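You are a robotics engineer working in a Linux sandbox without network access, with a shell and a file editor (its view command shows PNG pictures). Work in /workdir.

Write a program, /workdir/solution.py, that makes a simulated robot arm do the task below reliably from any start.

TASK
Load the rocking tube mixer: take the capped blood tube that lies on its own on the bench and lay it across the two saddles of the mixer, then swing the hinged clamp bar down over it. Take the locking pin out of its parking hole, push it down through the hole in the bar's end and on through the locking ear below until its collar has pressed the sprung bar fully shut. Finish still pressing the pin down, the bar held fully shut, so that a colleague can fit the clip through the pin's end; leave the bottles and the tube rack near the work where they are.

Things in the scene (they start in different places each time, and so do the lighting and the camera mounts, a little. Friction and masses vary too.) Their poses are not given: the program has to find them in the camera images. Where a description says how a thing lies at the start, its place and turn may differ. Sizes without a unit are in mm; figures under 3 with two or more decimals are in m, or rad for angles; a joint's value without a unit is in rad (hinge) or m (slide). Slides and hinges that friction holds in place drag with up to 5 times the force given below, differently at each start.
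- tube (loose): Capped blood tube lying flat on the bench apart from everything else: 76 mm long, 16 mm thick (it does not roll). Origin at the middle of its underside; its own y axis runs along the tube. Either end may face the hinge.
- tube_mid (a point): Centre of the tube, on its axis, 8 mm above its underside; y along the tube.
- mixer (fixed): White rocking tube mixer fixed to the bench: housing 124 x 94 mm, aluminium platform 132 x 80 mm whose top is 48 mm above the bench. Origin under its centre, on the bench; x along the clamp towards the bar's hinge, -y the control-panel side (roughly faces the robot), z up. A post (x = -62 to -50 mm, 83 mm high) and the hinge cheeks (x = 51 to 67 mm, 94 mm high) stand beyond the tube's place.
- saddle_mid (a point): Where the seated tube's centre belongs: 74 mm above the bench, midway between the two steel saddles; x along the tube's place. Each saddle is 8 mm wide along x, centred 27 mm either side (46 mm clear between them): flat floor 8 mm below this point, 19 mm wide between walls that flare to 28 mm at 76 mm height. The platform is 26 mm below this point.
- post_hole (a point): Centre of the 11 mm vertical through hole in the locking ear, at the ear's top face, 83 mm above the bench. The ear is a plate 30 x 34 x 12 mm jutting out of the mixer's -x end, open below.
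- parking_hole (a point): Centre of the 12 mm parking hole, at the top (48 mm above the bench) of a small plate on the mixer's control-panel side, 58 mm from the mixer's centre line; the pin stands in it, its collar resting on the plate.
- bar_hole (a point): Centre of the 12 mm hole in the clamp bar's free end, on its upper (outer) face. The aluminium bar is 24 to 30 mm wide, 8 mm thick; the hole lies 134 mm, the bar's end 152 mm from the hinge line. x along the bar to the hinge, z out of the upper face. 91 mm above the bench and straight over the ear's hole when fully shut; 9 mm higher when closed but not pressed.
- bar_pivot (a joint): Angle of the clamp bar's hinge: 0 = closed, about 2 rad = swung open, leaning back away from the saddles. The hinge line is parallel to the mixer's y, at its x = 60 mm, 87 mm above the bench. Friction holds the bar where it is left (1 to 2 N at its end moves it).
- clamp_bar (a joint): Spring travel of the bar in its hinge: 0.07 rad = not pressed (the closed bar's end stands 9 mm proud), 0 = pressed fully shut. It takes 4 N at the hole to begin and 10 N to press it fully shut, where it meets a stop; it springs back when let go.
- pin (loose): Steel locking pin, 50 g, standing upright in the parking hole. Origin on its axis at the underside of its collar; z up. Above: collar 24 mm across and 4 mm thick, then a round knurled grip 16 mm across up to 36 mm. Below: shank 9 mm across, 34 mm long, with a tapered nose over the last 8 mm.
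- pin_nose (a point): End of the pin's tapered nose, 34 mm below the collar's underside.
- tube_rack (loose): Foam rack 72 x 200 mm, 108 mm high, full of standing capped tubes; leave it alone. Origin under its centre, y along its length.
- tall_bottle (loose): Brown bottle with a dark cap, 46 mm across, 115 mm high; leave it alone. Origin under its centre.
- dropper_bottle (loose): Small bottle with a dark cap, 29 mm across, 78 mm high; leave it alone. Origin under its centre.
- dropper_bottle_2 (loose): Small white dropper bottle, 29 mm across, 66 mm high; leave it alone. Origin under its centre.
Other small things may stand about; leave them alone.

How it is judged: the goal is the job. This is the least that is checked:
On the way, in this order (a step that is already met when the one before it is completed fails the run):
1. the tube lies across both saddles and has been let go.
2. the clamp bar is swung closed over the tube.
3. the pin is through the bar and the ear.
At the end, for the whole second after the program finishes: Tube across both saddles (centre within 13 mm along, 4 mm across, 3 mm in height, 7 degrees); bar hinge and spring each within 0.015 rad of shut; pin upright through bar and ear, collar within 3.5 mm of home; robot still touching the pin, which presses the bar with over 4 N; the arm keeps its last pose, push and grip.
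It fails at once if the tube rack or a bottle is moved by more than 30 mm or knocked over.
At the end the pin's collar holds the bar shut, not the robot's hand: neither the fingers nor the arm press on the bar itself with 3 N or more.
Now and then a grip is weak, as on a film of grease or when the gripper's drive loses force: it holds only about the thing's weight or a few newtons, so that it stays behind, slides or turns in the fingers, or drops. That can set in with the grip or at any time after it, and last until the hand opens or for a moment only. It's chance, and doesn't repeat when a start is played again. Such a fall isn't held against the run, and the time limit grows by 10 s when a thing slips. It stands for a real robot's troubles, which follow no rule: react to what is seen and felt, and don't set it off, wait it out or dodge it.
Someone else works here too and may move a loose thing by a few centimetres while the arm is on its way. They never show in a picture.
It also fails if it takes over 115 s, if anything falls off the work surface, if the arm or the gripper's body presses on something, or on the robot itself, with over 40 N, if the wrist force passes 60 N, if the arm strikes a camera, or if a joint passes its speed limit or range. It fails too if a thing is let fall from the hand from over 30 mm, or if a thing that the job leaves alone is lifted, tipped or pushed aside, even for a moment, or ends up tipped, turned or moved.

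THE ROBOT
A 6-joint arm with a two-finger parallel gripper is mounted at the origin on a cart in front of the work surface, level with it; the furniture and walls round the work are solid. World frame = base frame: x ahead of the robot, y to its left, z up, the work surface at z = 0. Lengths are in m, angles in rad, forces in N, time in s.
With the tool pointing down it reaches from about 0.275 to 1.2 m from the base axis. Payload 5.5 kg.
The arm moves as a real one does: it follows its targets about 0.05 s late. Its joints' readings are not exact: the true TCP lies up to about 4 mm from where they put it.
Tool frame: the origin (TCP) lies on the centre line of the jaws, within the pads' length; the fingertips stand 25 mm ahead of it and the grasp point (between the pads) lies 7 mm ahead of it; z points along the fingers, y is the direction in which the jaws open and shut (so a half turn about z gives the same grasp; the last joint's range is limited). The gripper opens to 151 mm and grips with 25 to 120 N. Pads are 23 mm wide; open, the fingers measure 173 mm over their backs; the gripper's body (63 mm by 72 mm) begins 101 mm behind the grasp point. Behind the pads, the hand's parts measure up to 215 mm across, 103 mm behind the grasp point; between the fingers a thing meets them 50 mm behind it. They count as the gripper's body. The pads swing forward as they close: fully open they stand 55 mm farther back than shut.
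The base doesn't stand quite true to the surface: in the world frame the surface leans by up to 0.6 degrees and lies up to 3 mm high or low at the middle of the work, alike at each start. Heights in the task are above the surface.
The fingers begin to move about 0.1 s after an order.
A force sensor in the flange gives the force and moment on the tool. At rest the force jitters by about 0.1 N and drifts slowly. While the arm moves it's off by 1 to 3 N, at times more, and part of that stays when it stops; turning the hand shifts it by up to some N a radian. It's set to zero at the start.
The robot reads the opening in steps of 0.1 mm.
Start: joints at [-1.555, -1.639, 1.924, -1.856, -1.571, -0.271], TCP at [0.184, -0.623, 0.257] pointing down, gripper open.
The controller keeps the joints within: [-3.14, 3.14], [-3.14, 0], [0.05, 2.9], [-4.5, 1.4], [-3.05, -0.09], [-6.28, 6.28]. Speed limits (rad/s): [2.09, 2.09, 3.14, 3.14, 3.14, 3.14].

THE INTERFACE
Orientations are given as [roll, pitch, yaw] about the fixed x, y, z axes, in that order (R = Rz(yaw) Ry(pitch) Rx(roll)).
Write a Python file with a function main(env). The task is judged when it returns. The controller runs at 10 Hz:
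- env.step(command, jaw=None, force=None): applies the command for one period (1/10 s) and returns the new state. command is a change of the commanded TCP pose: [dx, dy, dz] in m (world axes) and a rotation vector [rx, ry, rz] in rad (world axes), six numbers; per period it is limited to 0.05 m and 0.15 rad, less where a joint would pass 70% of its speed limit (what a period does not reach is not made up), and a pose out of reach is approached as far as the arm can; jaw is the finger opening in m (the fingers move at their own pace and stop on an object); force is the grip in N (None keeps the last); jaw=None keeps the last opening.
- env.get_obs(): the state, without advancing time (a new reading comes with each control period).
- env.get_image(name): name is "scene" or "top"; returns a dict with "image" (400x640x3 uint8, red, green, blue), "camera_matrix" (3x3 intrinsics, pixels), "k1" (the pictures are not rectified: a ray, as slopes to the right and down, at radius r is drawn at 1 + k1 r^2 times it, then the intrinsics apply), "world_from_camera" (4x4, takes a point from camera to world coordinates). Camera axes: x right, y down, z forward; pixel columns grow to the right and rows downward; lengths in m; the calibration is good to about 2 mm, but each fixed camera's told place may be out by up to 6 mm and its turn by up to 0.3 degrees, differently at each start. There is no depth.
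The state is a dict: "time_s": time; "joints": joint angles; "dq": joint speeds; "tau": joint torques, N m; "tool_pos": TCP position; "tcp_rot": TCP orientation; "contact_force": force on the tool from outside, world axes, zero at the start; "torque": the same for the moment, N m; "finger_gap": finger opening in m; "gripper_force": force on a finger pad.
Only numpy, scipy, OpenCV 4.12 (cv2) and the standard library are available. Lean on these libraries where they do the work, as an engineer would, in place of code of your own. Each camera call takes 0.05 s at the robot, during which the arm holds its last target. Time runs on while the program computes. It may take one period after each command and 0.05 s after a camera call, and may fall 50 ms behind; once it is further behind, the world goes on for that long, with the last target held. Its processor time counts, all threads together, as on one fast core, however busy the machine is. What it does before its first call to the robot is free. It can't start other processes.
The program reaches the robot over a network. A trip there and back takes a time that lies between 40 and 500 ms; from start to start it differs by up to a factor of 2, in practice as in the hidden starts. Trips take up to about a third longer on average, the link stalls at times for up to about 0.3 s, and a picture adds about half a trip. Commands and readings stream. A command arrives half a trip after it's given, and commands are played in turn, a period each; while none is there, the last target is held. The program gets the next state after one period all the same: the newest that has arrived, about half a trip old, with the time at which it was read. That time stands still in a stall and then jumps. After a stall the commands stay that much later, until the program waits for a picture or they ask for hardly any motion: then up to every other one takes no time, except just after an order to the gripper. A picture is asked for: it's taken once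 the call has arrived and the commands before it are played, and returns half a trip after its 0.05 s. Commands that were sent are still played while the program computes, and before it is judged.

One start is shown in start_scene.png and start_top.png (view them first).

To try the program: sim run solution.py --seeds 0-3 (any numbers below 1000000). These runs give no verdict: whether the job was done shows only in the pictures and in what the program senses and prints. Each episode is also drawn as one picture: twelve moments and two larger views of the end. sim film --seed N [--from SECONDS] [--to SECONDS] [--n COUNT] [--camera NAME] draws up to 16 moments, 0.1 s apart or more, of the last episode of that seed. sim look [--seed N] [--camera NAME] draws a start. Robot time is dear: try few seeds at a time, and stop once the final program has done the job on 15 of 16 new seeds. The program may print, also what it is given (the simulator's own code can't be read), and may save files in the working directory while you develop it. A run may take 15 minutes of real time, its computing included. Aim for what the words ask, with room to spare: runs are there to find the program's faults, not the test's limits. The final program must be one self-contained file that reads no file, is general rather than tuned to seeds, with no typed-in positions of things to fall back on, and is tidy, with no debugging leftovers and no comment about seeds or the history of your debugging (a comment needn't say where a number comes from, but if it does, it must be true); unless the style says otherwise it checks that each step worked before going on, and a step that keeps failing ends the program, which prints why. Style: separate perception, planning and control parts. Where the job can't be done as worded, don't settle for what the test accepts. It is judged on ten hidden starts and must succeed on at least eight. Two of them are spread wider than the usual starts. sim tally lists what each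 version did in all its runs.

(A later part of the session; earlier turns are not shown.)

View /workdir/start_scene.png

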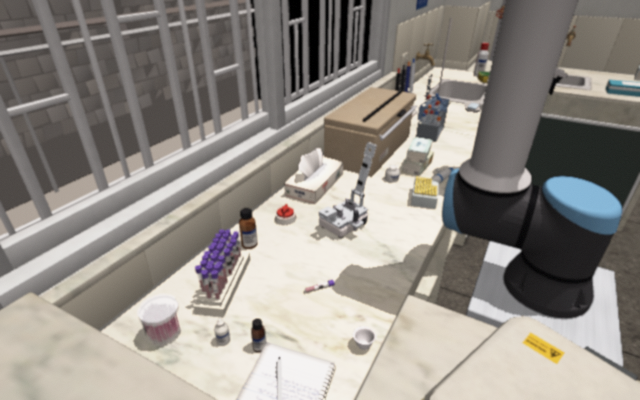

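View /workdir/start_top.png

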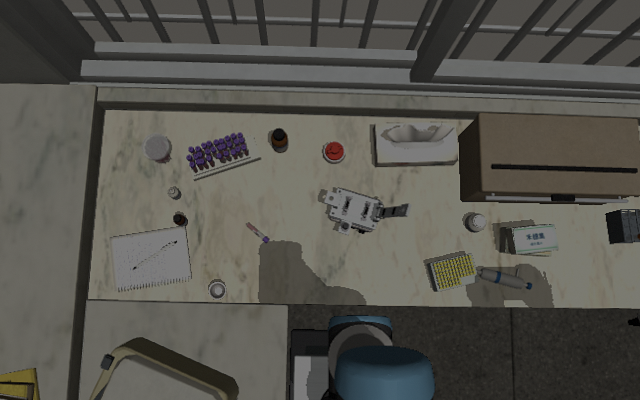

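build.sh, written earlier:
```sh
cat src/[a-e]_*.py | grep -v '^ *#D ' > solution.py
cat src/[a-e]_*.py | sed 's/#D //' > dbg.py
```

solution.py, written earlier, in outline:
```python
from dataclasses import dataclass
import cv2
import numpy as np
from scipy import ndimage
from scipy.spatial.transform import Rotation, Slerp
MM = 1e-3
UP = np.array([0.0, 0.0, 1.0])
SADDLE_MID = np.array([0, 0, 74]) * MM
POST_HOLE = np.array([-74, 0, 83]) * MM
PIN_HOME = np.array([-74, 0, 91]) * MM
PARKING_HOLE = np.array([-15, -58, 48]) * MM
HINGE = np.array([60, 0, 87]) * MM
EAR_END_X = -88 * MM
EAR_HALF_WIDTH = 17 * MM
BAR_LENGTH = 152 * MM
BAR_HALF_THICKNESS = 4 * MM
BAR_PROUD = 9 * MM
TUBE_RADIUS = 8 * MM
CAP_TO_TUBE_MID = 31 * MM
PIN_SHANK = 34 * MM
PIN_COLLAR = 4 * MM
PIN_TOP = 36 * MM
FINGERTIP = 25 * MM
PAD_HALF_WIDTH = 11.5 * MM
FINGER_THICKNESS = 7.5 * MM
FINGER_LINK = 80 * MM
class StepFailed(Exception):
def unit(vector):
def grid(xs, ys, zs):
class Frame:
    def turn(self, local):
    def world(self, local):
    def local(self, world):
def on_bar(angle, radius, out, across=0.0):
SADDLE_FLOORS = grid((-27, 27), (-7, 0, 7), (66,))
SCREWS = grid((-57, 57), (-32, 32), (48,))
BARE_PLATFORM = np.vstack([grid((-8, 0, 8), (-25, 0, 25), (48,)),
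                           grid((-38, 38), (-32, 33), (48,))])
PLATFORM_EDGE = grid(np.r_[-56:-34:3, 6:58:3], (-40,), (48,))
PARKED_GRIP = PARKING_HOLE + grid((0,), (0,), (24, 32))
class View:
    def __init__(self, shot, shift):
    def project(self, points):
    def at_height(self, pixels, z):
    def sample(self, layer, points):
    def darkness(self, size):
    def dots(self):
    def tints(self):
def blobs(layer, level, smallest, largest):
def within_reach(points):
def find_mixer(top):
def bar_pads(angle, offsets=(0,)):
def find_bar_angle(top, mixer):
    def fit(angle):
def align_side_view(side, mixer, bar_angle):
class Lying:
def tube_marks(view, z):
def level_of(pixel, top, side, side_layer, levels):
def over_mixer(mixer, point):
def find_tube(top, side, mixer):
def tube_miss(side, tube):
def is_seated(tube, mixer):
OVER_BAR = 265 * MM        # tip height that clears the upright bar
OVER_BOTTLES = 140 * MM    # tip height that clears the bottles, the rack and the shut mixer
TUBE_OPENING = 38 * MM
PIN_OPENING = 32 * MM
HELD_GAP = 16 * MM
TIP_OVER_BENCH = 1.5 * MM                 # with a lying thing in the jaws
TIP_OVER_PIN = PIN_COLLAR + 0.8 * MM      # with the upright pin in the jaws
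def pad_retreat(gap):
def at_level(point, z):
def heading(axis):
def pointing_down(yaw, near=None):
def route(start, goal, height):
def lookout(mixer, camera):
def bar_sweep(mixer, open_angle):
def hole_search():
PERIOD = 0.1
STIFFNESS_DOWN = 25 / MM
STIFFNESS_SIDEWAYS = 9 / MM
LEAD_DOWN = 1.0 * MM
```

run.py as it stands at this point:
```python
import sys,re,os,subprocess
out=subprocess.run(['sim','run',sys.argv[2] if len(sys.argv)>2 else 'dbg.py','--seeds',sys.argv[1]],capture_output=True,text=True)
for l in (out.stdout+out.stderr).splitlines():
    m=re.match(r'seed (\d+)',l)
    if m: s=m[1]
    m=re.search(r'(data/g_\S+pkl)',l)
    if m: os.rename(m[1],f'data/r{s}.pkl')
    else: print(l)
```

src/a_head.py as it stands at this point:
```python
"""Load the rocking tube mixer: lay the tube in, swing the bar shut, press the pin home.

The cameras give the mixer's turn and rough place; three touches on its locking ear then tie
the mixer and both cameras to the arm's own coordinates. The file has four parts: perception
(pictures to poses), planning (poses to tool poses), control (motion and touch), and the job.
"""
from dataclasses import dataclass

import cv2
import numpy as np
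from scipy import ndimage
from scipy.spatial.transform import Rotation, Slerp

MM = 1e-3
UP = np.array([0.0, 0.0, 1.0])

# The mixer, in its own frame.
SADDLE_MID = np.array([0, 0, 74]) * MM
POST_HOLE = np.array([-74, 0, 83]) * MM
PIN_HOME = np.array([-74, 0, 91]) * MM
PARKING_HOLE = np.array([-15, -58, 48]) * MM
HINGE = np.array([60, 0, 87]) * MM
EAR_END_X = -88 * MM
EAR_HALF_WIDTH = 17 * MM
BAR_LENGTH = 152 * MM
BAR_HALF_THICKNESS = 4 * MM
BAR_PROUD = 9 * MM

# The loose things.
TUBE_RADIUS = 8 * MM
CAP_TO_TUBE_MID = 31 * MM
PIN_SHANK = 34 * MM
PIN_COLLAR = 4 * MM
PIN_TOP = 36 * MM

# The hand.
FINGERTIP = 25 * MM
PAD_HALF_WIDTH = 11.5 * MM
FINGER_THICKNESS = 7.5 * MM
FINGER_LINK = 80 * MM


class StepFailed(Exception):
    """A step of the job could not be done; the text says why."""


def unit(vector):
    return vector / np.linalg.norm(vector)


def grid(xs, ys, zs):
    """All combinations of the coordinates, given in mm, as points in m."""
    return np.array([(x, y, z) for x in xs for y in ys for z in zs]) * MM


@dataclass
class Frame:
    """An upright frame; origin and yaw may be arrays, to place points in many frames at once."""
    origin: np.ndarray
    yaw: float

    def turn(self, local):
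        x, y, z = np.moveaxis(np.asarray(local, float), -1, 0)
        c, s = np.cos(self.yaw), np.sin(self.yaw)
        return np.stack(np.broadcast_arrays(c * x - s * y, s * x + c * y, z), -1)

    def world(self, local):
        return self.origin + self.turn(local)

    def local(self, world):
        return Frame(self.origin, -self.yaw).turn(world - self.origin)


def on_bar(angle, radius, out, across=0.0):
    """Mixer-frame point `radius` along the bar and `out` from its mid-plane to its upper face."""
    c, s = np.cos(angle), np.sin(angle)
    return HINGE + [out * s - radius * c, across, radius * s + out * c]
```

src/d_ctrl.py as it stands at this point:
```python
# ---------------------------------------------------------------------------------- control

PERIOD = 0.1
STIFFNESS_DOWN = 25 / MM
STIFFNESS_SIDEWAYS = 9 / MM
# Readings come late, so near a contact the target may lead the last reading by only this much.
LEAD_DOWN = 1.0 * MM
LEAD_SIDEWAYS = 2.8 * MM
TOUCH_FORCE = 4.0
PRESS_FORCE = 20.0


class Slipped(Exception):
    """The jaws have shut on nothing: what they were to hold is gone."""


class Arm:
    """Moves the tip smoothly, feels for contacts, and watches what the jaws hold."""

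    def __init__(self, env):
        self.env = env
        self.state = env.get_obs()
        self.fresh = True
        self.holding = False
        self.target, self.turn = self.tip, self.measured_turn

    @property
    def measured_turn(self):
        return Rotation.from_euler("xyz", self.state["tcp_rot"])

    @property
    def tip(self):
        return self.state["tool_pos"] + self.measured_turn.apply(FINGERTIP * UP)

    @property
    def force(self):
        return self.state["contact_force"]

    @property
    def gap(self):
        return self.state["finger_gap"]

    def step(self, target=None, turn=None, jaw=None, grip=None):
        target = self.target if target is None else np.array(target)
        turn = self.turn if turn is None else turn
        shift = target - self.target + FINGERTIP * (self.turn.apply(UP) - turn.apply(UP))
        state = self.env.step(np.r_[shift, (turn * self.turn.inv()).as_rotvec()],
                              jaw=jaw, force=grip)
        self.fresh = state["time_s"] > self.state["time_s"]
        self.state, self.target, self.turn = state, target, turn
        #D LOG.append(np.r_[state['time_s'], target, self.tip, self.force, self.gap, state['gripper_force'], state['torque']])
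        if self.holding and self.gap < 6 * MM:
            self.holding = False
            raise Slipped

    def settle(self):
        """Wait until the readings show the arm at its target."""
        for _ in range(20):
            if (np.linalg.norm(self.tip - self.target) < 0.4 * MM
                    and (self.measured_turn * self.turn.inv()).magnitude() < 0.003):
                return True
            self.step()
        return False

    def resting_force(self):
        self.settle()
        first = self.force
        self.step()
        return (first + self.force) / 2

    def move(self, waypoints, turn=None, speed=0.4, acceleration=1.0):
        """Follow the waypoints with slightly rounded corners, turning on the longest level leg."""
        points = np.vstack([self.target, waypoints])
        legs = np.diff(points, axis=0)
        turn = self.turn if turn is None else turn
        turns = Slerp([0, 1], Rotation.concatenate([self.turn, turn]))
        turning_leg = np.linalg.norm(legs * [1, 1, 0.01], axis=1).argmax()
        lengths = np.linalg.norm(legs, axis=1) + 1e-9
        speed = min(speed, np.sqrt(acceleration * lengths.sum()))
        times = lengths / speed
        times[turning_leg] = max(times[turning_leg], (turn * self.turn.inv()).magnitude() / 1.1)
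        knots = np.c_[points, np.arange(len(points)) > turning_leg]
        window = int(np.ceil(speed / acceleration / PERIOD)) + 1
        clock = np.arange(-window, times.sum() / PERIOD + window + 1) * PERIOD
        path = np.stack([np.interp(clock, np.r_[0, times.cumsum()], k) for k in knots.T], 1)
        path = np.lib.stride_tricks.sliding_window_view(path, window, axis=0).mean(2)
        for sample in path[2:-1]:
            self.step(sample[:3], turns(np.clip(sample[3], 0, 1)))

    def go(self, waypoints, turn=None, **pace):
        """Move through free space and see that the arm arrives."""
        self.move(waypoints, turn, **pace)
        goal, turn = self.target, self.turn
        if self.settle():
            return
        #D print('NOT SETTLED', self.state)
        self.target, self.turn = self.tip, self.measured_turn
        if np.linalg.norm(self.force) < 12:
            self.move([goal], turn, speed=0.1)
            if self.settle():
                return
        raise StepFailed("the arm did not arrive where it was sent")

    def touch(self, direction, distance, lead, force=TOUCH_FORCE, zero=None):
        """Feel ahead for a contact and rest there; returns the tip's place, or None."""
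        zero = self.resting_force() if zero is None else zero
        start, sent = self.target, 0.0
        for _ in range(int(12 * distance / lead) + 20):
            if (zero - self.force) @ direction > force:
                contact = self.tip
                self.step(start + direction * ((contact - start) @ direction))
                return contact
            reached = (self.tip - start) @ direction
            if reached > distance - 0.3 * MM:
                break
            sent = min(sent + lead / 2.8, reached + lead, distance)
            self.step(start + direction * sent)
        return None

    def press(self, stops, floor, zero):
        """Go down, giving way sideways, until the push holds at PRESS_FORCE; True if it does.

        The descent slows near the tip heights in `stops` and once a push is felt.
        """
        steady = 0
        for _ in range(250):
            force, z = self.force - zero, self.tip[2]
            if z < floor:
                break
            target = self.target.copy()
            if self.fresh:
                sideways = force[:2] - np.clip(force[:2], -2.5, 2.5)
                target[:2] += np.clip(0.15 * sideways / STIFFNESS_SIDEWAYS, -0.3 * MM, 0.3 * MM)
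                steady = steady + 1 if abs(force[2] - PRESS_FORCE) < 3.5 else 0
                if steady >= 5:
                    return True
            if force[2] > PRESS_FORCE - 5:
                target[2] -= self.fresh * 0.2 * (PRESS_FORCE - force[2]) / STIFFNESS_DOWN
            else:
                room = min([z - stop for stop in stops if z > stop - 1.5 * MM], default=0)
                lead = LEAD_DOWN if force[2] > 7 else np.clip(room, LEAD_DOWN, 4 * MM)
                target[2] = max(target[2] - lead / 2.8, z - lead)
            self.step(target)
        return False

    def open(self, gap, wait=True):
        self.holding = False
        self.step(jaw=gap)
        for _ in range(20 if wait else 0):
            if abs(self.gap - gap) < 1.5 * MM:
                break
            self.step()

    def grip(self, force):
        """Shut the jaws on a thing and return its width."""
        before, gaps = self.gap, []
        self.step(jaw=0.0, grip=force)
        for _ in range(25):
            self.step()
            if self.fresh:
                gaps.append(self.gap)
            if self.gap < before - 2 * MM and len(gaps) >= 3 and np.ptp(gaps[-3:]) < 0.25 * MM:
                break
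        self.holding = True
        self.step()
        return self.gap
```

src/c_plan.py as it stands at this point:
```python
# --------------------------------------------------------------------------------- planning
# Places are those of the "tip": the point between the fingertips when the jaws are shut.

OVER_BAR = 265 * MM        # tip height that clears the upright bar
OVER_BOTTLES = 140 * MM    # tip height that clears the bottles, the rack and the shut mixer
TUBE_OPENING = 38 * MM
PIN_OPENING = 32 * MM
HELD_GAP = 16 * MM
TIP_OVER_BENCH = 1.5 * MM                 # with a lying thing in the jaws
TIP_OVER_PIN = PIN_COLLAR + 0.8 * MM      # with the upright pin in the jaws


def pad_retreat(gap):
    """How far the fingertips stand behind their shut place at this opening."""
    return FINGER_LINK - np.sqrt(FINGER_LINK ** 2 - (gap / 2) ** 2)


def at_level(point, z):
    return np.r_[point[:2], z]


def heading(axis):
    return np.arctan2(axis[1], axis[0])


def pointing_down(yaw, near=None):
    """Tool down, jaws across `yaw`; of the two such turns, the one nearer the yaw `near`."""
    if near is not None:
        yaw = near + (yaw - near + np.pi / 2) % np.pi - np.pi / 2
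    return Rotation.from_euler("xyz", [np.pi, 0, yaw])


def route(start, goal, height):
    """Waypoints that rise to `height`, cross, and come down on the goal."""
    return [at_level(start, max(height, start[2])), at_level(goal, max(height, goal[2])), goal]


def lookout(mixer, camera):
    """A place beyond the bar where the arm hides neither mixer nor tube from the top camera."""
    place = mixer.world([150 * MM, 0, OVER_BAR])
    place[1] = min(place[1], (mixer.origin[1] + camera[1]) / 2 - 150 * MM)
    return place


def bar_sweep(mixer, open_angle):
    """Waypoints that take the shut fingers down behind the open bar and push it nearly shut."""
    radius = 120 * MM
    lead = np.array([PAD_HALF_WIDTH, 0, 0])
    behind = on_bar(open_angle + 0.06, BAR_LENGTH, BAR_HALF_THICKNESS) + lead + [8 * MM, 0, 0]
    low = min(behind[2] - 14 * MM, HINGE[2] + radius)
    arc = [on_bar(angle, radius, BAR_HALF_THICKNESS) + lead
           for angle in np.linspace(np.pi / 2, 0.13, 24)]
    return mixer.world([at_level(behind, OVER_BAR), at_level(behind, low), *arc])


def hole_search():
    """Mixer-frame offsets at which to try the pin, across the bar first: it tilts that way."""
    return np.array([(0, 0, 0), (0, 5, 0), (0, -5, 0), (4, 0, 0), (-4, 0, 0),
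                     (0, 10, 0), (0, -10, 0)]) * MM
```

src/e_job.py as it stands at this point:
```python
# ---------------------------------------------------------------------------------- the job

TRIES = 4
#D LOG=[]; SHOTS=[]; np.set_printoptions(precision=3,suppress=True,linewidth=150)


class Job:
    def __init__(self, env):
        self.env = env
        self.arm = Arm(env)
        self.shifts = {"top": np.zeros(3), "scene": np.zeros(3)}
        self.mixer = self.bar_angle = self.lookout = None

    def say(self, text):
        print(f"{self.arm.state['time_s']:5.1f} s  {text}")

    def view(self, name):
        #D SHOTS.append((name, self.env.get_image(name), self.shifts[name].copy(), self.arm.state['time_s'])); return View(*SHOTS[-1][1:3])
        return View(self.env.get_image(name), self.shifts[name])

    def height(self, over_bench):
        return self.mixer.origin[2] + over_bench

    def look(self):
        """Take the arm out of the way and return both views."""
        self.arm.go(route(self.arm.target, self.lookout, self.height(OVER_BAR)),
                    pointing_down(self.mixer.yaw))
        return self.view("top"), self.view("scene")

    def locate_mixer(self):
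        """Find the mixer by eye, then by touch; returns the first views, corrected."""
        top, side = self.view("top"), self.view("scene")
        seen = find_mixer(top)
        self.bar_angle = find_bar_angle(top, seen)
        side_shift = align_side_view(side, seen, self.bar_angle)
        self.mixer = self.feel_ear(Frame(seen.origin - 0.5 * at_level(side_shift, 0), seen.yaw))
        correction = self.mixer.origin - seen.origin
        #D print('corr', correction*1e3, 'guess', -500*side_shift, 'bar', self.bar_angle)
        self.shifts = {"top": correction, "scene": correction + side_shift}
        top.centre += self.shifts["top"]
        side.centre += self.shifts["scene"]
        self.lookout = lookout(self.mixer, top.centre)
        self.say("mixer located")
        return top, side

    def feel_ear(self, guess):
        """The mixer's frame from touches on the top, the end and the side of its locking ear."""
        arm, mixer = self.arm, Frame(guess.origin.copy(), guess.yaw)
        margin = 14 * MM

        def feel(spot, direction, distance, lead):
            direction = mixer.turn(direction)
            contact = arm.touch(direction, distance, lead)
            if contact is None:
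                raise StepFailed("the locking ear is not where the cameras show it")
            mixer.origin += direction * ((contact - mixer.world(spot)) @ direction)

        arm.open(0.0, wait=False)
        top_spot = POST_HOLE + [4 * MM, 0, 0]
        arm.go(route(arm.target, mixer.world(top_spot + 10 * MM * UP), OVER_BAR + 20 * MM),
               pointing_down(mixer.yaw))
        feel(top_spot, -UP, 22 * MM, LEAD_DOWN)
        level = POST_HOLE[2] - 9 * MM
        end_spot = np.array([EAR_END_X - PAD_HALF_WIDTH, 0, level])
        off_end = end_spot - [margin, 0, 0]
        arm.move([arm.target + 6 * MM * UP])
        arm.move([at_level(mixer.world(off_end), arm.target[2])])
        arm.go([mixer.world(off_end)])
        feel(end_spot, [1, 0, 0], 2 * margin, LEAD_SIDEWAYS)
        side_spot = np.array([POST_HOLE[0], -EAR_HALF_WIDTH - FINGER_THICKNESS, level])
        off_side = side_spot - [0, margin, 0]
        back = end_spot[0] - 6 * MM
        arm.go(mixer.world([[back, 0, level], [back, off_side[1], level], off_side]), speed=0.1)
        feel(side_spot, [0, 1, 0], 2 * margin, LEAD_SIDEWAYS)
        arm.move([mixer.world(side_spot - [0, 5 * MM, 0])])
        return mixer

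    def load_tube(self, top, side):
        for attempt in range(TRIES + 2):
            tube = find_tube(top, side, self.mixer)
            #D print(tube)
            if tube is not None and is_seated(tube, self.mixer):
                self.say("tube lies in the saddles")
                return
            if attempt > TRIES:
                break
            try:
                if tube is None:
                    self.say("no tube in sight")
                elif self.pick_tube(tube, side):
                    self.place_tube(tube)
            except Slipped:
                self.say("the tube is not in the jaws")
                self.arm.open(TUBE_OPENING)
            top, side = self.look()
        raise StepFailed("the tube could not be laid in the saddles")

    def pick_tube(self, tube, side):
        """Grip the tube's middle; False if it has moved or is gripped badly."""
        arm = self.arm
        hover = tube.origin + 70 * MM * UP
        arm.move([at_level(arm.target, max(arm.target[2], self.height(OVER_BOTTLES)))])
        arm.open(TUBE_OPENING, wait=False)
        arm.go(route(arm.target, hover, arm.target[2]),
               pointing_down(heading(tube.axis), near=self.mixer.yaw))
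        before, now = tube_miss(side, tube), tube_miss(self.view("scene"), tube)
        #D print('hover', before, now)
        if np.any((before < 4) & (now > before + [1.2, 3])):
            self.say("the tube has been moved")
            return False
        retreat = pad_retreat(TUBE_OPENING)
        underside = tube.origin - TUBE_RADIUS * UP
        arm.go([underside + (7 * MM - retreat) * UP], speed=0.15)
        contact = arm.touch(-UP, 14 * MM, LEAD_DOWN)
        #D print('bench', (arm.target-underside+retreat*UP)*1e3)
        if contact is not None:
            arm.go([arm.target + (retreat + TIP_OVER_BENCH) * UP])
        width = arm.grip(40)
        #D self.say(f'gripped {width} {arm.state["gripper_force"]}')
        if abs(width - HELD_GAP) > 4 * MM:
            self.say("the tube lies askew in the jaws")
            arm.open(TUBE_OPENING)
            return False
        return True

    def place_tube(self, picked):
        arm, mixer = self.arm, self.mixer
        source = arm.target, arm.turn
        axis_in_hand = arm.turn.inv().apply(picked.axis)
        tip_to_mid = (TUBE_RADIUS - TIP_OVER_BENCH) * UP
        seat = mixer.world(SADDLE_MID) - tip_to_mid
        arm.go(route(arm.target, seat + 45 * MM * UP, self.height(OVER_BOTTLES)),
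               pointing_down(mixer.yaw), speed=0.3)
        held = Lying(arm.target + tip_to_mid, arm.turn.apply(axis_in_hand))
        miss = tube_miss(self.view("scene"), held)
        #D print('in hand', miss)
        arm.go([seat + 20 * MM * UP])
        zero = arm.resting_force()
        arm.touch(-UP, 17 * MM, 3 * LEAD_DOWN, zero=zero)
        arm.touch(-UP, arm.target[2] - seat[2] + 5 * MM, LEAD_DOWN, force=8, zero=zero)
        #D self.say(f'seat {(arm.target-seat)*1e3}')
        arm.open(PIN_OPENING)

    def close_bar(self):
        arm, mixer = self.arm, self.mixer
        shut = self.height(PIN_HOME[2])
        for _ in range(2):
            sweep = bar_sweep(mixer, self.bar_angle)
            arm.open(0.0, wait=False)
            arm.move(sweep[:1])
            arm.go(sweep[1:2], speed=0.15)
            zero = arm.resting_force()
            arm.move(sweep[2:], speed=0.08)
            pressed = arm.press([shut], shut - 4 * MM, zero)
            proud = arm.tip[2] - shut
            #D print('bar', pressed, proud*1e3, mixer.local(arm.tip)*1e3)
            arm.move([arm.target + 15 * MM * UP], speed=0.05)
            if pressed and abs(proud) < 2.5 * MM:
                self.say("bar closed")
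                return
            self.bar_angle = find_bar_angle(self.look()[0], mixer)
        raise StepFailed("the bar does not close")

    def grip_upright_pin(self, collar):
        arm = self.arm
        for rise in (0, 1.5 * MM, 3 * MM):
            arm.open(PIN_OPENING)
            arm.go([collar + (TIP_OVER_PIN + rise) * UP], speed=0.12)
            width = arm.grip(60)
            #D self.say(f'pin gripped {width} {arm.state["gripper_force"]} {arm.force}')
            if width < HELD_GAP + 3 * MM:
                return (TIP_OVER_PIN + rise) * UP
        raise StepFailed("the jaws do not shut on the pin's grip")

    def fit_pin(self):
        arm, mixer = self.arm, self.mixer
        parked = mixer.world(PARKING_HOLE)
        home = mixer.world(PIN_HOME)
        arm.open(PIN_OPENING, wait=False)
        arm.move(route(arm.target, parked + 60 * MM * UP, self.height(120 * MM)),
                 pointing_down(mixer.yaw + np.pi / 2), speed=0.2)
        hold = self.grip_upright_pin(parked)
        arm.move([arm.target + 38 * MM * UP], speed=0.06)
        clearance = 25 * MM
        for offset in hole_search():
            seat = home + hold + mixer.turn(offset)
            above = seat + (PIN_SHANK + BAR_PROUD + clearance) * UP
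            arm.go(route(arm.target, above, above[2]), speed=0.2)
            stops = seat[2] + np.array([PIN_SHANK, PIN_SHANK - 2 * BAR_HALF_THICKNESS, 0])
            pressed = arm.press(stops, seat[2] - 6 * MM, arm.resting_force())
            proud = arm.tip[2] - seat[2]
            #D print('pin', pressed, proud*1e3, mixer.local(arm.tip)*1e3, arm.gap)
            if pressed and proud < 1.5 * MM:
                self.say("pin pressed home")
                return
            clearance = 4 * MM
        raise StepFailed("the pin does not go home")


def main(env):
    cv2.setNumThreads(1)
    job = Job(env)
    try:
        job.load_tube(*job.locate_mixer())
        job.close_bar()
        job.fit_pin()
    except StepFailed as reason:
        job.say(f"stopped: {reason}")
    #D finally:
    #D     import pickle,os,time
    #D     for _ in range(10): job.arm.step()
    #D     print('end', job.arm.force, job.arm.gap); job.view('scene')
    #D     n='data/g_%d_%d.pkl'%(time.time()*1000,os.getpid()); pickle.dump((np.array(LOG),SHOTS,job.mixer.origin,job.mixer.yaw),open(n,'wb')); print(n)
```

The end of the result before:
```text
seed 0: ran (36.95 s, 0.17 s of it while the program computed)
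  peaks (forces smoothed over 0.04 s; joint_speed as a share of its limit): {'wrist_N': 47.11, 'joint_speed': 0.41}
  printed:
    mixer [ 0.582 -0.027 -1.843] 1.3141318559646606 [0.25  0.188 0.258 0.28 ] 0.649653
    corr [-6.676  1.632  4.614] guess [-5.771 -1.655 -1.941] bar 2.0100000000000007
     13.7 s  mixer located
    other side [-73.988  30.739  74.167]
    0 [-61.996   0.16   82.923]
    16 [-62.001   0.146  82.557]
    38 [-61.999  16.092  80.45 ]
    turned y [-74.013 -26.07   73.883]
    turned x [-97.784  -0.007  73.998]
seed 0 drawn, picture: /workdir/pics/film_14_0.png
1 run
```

```bash
cd /workdir; sed -i 's/^FINGER_THICKNESS = .*/FINGER_THICKNESS = 10.6 * MM/; s/^PAD_HALF_WIDTH = .*/PAD_HALF_WIDTH = 12.3 * MM/' src/a_head.py; sed -i 's/PAD_HALF_WIDTH/FINGER_HALF_WIDTH/g' src/*.py; sh build.sh; python3 run.py 0
cat > pl.py <<'E'
import sys,pickle,numpy as np,cv2
from solution import Frame
out=[]
for s in sys.argv[1:]:
    L,S,o,y=pickle.load(open(f'data/r{s}.pkl','rb')); m=Frame(o,y)
    im=np.full((420,1900,3),255,np.uint8); t=L[:,0]; k=1880/t[-1]
    for a in range(0,int(t[-1]),5): cv2.line(im,(int(a*k),0),(int(a*k),420),(220,)*3); cv2.putText(im,str(a),(int(a*k),415),0,.4,(0,0,0))
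    for f in range(-20,61,10): cv2.line(im,(0,300-f*5),(1900,300-f*5),(220,)*3)
    F=m.local(o+L[:,7:10])
    for v,c in ((F[:,0]*5,(0,0,255)),(F[:,1]*5,(0,160,0)),(F[:,2]*5,(255,0,0)),((L[:,6]-o[2])*1e3,(0,0,0)),(L[:,10]*2e3,(0,170,255)),(-L[:,11],(200,0,200))):
        cv2.polylines(im,[np.c_[t*k,300-v].astype(np.int32)],False,c)
    out.append(im)
cv2.imwrite('pics/pl.png',np.vstack(out))
E
python3 pl.py 0; cp $(ls -t pics/film*|head -1) pics/last.png
```

View /workdir/pics/pl.png

View /workdir/pics/last.png

```text
seed 0: ran (101.66 s, 0.16 s of it while the program computed)
  peaks (forces smoothed over 0.04 s; joint_speed as a share of its limit): {'wrist_N': 36.37, 'joint_speed': 0.41}
  printed:
    mixer [ 0.582 -0.027 -1.843] 1.3141318559646606 [0.25  0.188 0.258 0.28 ] 0.649653
    corr [-3.918 -0.125  4.616] guess [-5.771 -1.655 -1.941] bar 2.0100000000000007
     14.3 s  mixer located
    tube fit [0.125 0.039 0.038]
    Lying(origin=array([0.51 , 0.196, 0.013]), axis=array([-0.401,  0.916,  0.   ]))
    seated? [-196.801 -124.977  -66.   ] [-0.774 -0.633  0.   ]
    hover [1.906 0.854] [1.893 1.31 ]
    bench [ 0.    0.   -0.52]
     22.8 s  gripped 0.012091 40.77905058860779
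    in hand [1.624 0.943]
     30.5 s  seat [ 0.    -0.    -0.109]
    tube fit [0.168 0.039 0.033]
    levels [np.float64(0.08172141483759214), np.float64(0.0804942922419888)]
    Lying(origin=array([ 0.575, -0.027,  0.081]), axis=array([0.269, 0.963, 0.023]))
    seated? [ 1.023 -2.122  2.382] [-1.    -0.     0.023]
     32.7 s  tube lies in the saddles
    bar False -0.4541007340202047 [-47.416   0.669  90.546]
    bar False -0.4893600654110458 [-46.718   0.804  90.511]
     98.0 s  stopped: the bar does not close
    end [ 3.773 -1.278  0.147] 0.0
seed 0 drawn, picture: /workdir/pics/film_15_0.png
1 run
```

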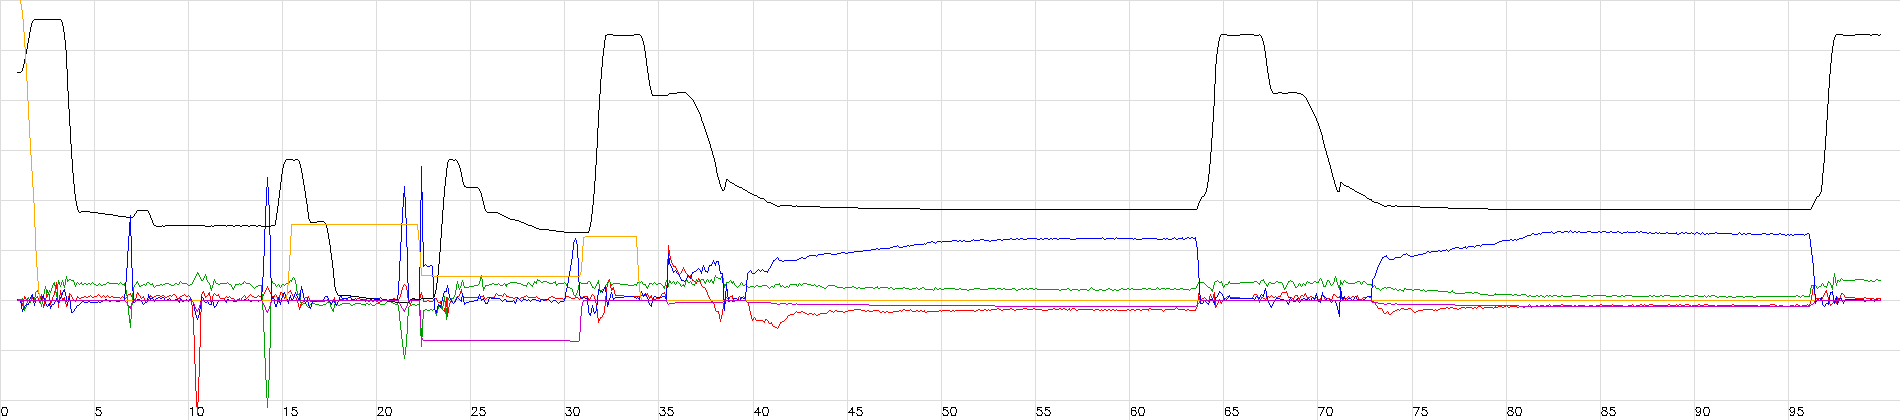

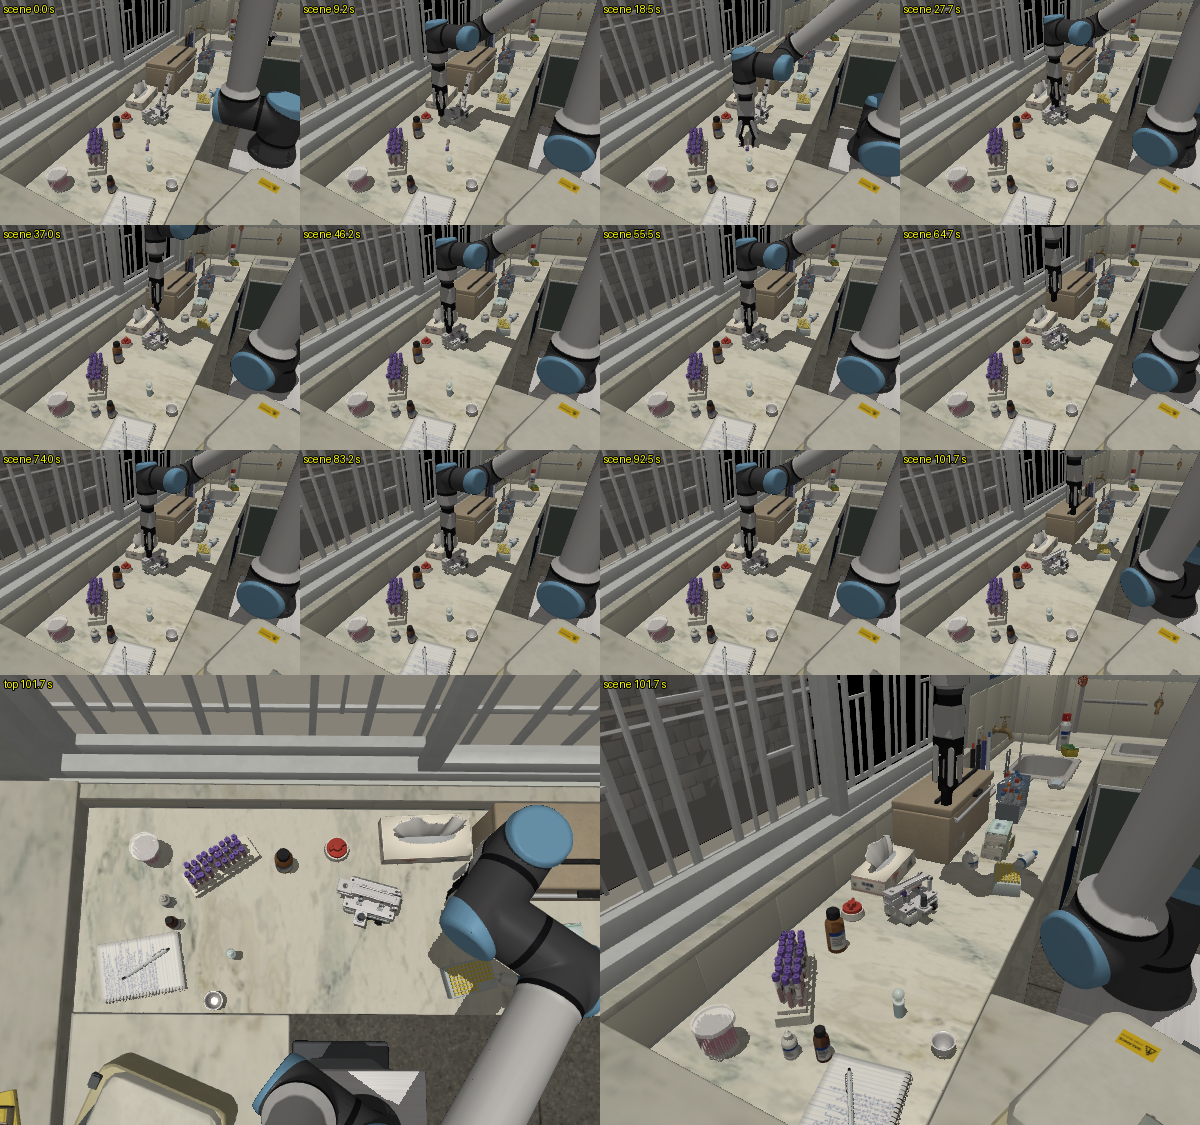

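```bash
cd /workdir; python3 - <<'E'
def sub(f,*pairs):
    s=open(f).read()
    for a,b in pairs:
        assert a in s,a
        s=s.replace(a,b)
    open(f,'w').write(s)
open('ed.py','w').write('''def sub(f,*pairs):
    s=open(f).read()
    for a,b in pairs:
        assert a in s,a
        s=s.replace(a,b)
    open(f,'w').write(s)
''')
sub('src/d_ctrl.py',("LEAD_SIDEWAYS = 2.8","LEAD_SIDEWAYS = 2.2"),("TOUCH_FORCE = 4.0","TOUCH_FORCE = 3.5"),("STIFFNESS_DOWN = 25","STIFFNESS_DOWN = 18"),
("target[2] = max(target[2] - lead / 2.8, z - lead)","""lowest = z - lead - max(force[2], 0) / STIFFNESS_DOWN
                target[2] -= np.clip(target[2] - lowest, 0, lead / 2.8)"""))
sub('src/c_plan.py',("HELD_GAP = 16 * MM\n","WIDEST_GOOD_GRIP = 19 * MM\n"))
sub('src/e_job.py',("abs(width - HELD_GAP) > 4 * MM","width > WIDEST_GOOD_GRIP"),("width < HELD_GAP + 3 * MM","width < WIDEST_GOOD_GRIP"))
E
sh build.sh; python3 run.py 1-3; python3 pl.py 1 2 3; cp $(ls -t pics/film*_1.png|head -1) pics/last.png
```

View /workdir/pics/pl.png

View /workdir/pics/last.png

```text
seed 1: ran (64.94 s, 0.19 s of it while the program computed)
  peaks (forces smoothed over 0.04 s; joint_speed as a share of its limit): {'wrist_N': 43.47, 'joint_speed': 0.48}
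  printed:
    mixer [ 0.574  0.161 -1.234] 1.1859848499298096 [0.143 0.22  0.071 0.125] 0.7108663
    corr [ 4.163 -7.61   4.957] guess [1.704 0.529 0.609] bar 1.9800000000000004
     17.1 s  mixer located
    tube fit [0.113 0.06  0.059]
    Lying(origin=array([0.35 , 0.343, 0.013]), axis=array([0.961, 0.276, 0.   ]))
    seated? [-253.741 -152.143  -66.   ] [0.056 0.998 0.   ]
    hover [1.938 3.715] [1.883 3.247]
    bench [ 0.     0.    -2.089]
     26.9 s  gripped 0.012091 41.034815311431885
    in hand [1.795 1.463]
     34.7 s  seat [0.    0.    0.202]
    tube fit [0.183 0.057 0.056]
    levels [np.float64(0.0840416892184864), np.float64(0.08468747427108986)]
    Lying(origin=array([0.577, 0.154, 0.084]), axis=array([ 0.312, -0.95 , -0.012]))
    seated? [-1.09  -0.742  5.45 ] [ 1.    -0.019 -0.012]
     36.8 s  tube lies in the saddles
    bar True -0.7272098214774619 [-46.72    1.493  90.273]
     46.8 s  bar closed
     50.5 s  pin gripped 0.012412 60.123137817849965 [0.45  5.594 7.7  ]
    pin True 0.4755729614080578 [-73.744   0.991  96.276] 0.012412
     62.1 s  pin pressed home
    end [-3.793  5.428 20.07 ] 0.012412
seed 2: ran (71.56 s, 0.18 s of it while the program computed)
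  peaks (forces smoothed over 0.04 s; joint_speed as a share of its limit): {'wrist_N': 35.41, 'joint_speed': 0.65}; upsets: ['tube was moved 19 mm at 18.5 s']
  printed:
    mixer [ 0.48   0.038 -1.905] 1.1778814792633057 [0.132 0.235 0.286 0.194] 0.72976536
    corr [-4.98  -2.272  3.647] guess [-3.22   1.538 -4.386] bar 1.9600000000000004
     16.9 s  mixer located
    tube fit [0.099 0.06  0.043]
    Lying(origin=array([0.471, 0.355, 0.012]), axis=array([-0.997,  0.079,  0.   ]))
    seated? [-300.713 -107.882  -66.   ] [ 0.252 -0.968  0.   ]
    hover [1.423 1.608] [8.276 8.14 ]
     19.8 s  the tube has been moved
    tube fit [0.079 0.067 0.045]
    Lying(origin=array([0.488, 0.346, 0.012]), axis=array([-0.997,  0.082,  0.   ]))
    seated? [-297.412  -89.026  -66.   ] [ 0.25  -0.968  0.   ]
    hover [1.36  1.528] [1.32  1.582]
    bench [0.    0.    0.967]
     31.8 s  gripped 0.011984 41.05166852474213
    in hand [0.103 0.836]
     39.8 s  seat [-0.     0.    -0.247]
    tube fit [0.182 0.068 0.046]
    levels [np.float64(0.07975212629253878), np.float64(0.07618971764968759)]
    Lying(origin=array([0.475, 0.037, 0.078]), axis=array([-0.338, -0.939,  0.065]))
    seated? [-0.994  0.284  0.079] [ 0.998 -0.011  0.065]
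     42.0 s  tube lies in the saddles
    bar True -0.8292258083839599 [-47.533   1.369  90.171]
     52.5 s  bar closed
     56.3 s  pin gripped 0.012412 59.93083802437013 [-1.495  1.528  7.772]
    pin True 0.7642249031240972 [-73.772   0.182  96.564] 0.012412
     68.7 s  pin pressed home
    end [-2.718  0.467 17.801] 0.012412
seed 3: ran (73.1 s, 0.16 s of it while the program computed)
  peaks (forces smoothed over 0.04 s; joint_speed as a share of its limit): {'wrist_N': 27.26, 'joint_speed': 0.42}; upsets: ['tube was moved 25 mm at 3.9 s']
  printed:
    mixer [ 0.596  0.045 -1.818] 1.2730621099472046 [0.162 0.261 0.231 0.154] 0.74157375
    corr [0.297 4.566 5.229] guess [ 1.018  1.028 -0.597] bar 2.0200000000000005
     15.6 s  mixer located
    tube fit [0.095 0.012 0.012]
    Lying(origin=array([0.502, 0.23 , 0.013]), axis=array([-0.19 , -0.982,  0.   ]))
    seated? [-151.663 -135.781  -66.   ] [0.998 0.056 0.   ]
    hover [0.918 0.523] [5.833 6.915]
     17.7 s  the tube has been moved
    tube fit [0.111 0.012 0.008]
    Lying(origin=array([0.489, 0.251, 0.013]), axis=array([-0.183, -0.983,  0.   ]))
    seated? [-169.161 -153.107  -66.   ] [0.998 0.062 0.   ]
    hover [0.78  0.493] [0.55  2.039]
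    bench [ 0.    0.   -1.03]
     30.8 s  gripped 0.012091 40.5573445558548
    in hand [1.557 2.442]
     38.5 s  seat [ 0.     0.    -0.127]
    tube fit [0.153 0.013 0.011]
    levels [np.float64(0.08383025612829548), np.float64(0.0825192502338524)]
    Lying(origin=array([0.596, 0.05 , 0.083]), axis=array([-0.242, -0.97 ,  0.024]))
    seated? [-0.726 -0.254  3.849] [1.    0.003 0.024]
     40.9 s  tube lies in the saddles
    bar True -0.8463612640621232 [-47.162   2.204  90.154]
     53.5 s  bar closed
     57.4 s  pin gripped 0.012412 60.26030911197154 [-1.902  0.522  6.767]
    pin True 0.9114351974185975 [-73.975   1.011  96.711] 0.012412
     70.2 s  pin pressed home
    end [-5.678 -1.763 18.677] 0.012412
seed 1 drawn, picture: /workdir/pics/film_18_1.png
seed 2 drawn, picture: /workdir/pics/film_18_2.png
seed 3 drawn, picture: /workdir/pics/film_18_3.png
3 run
```

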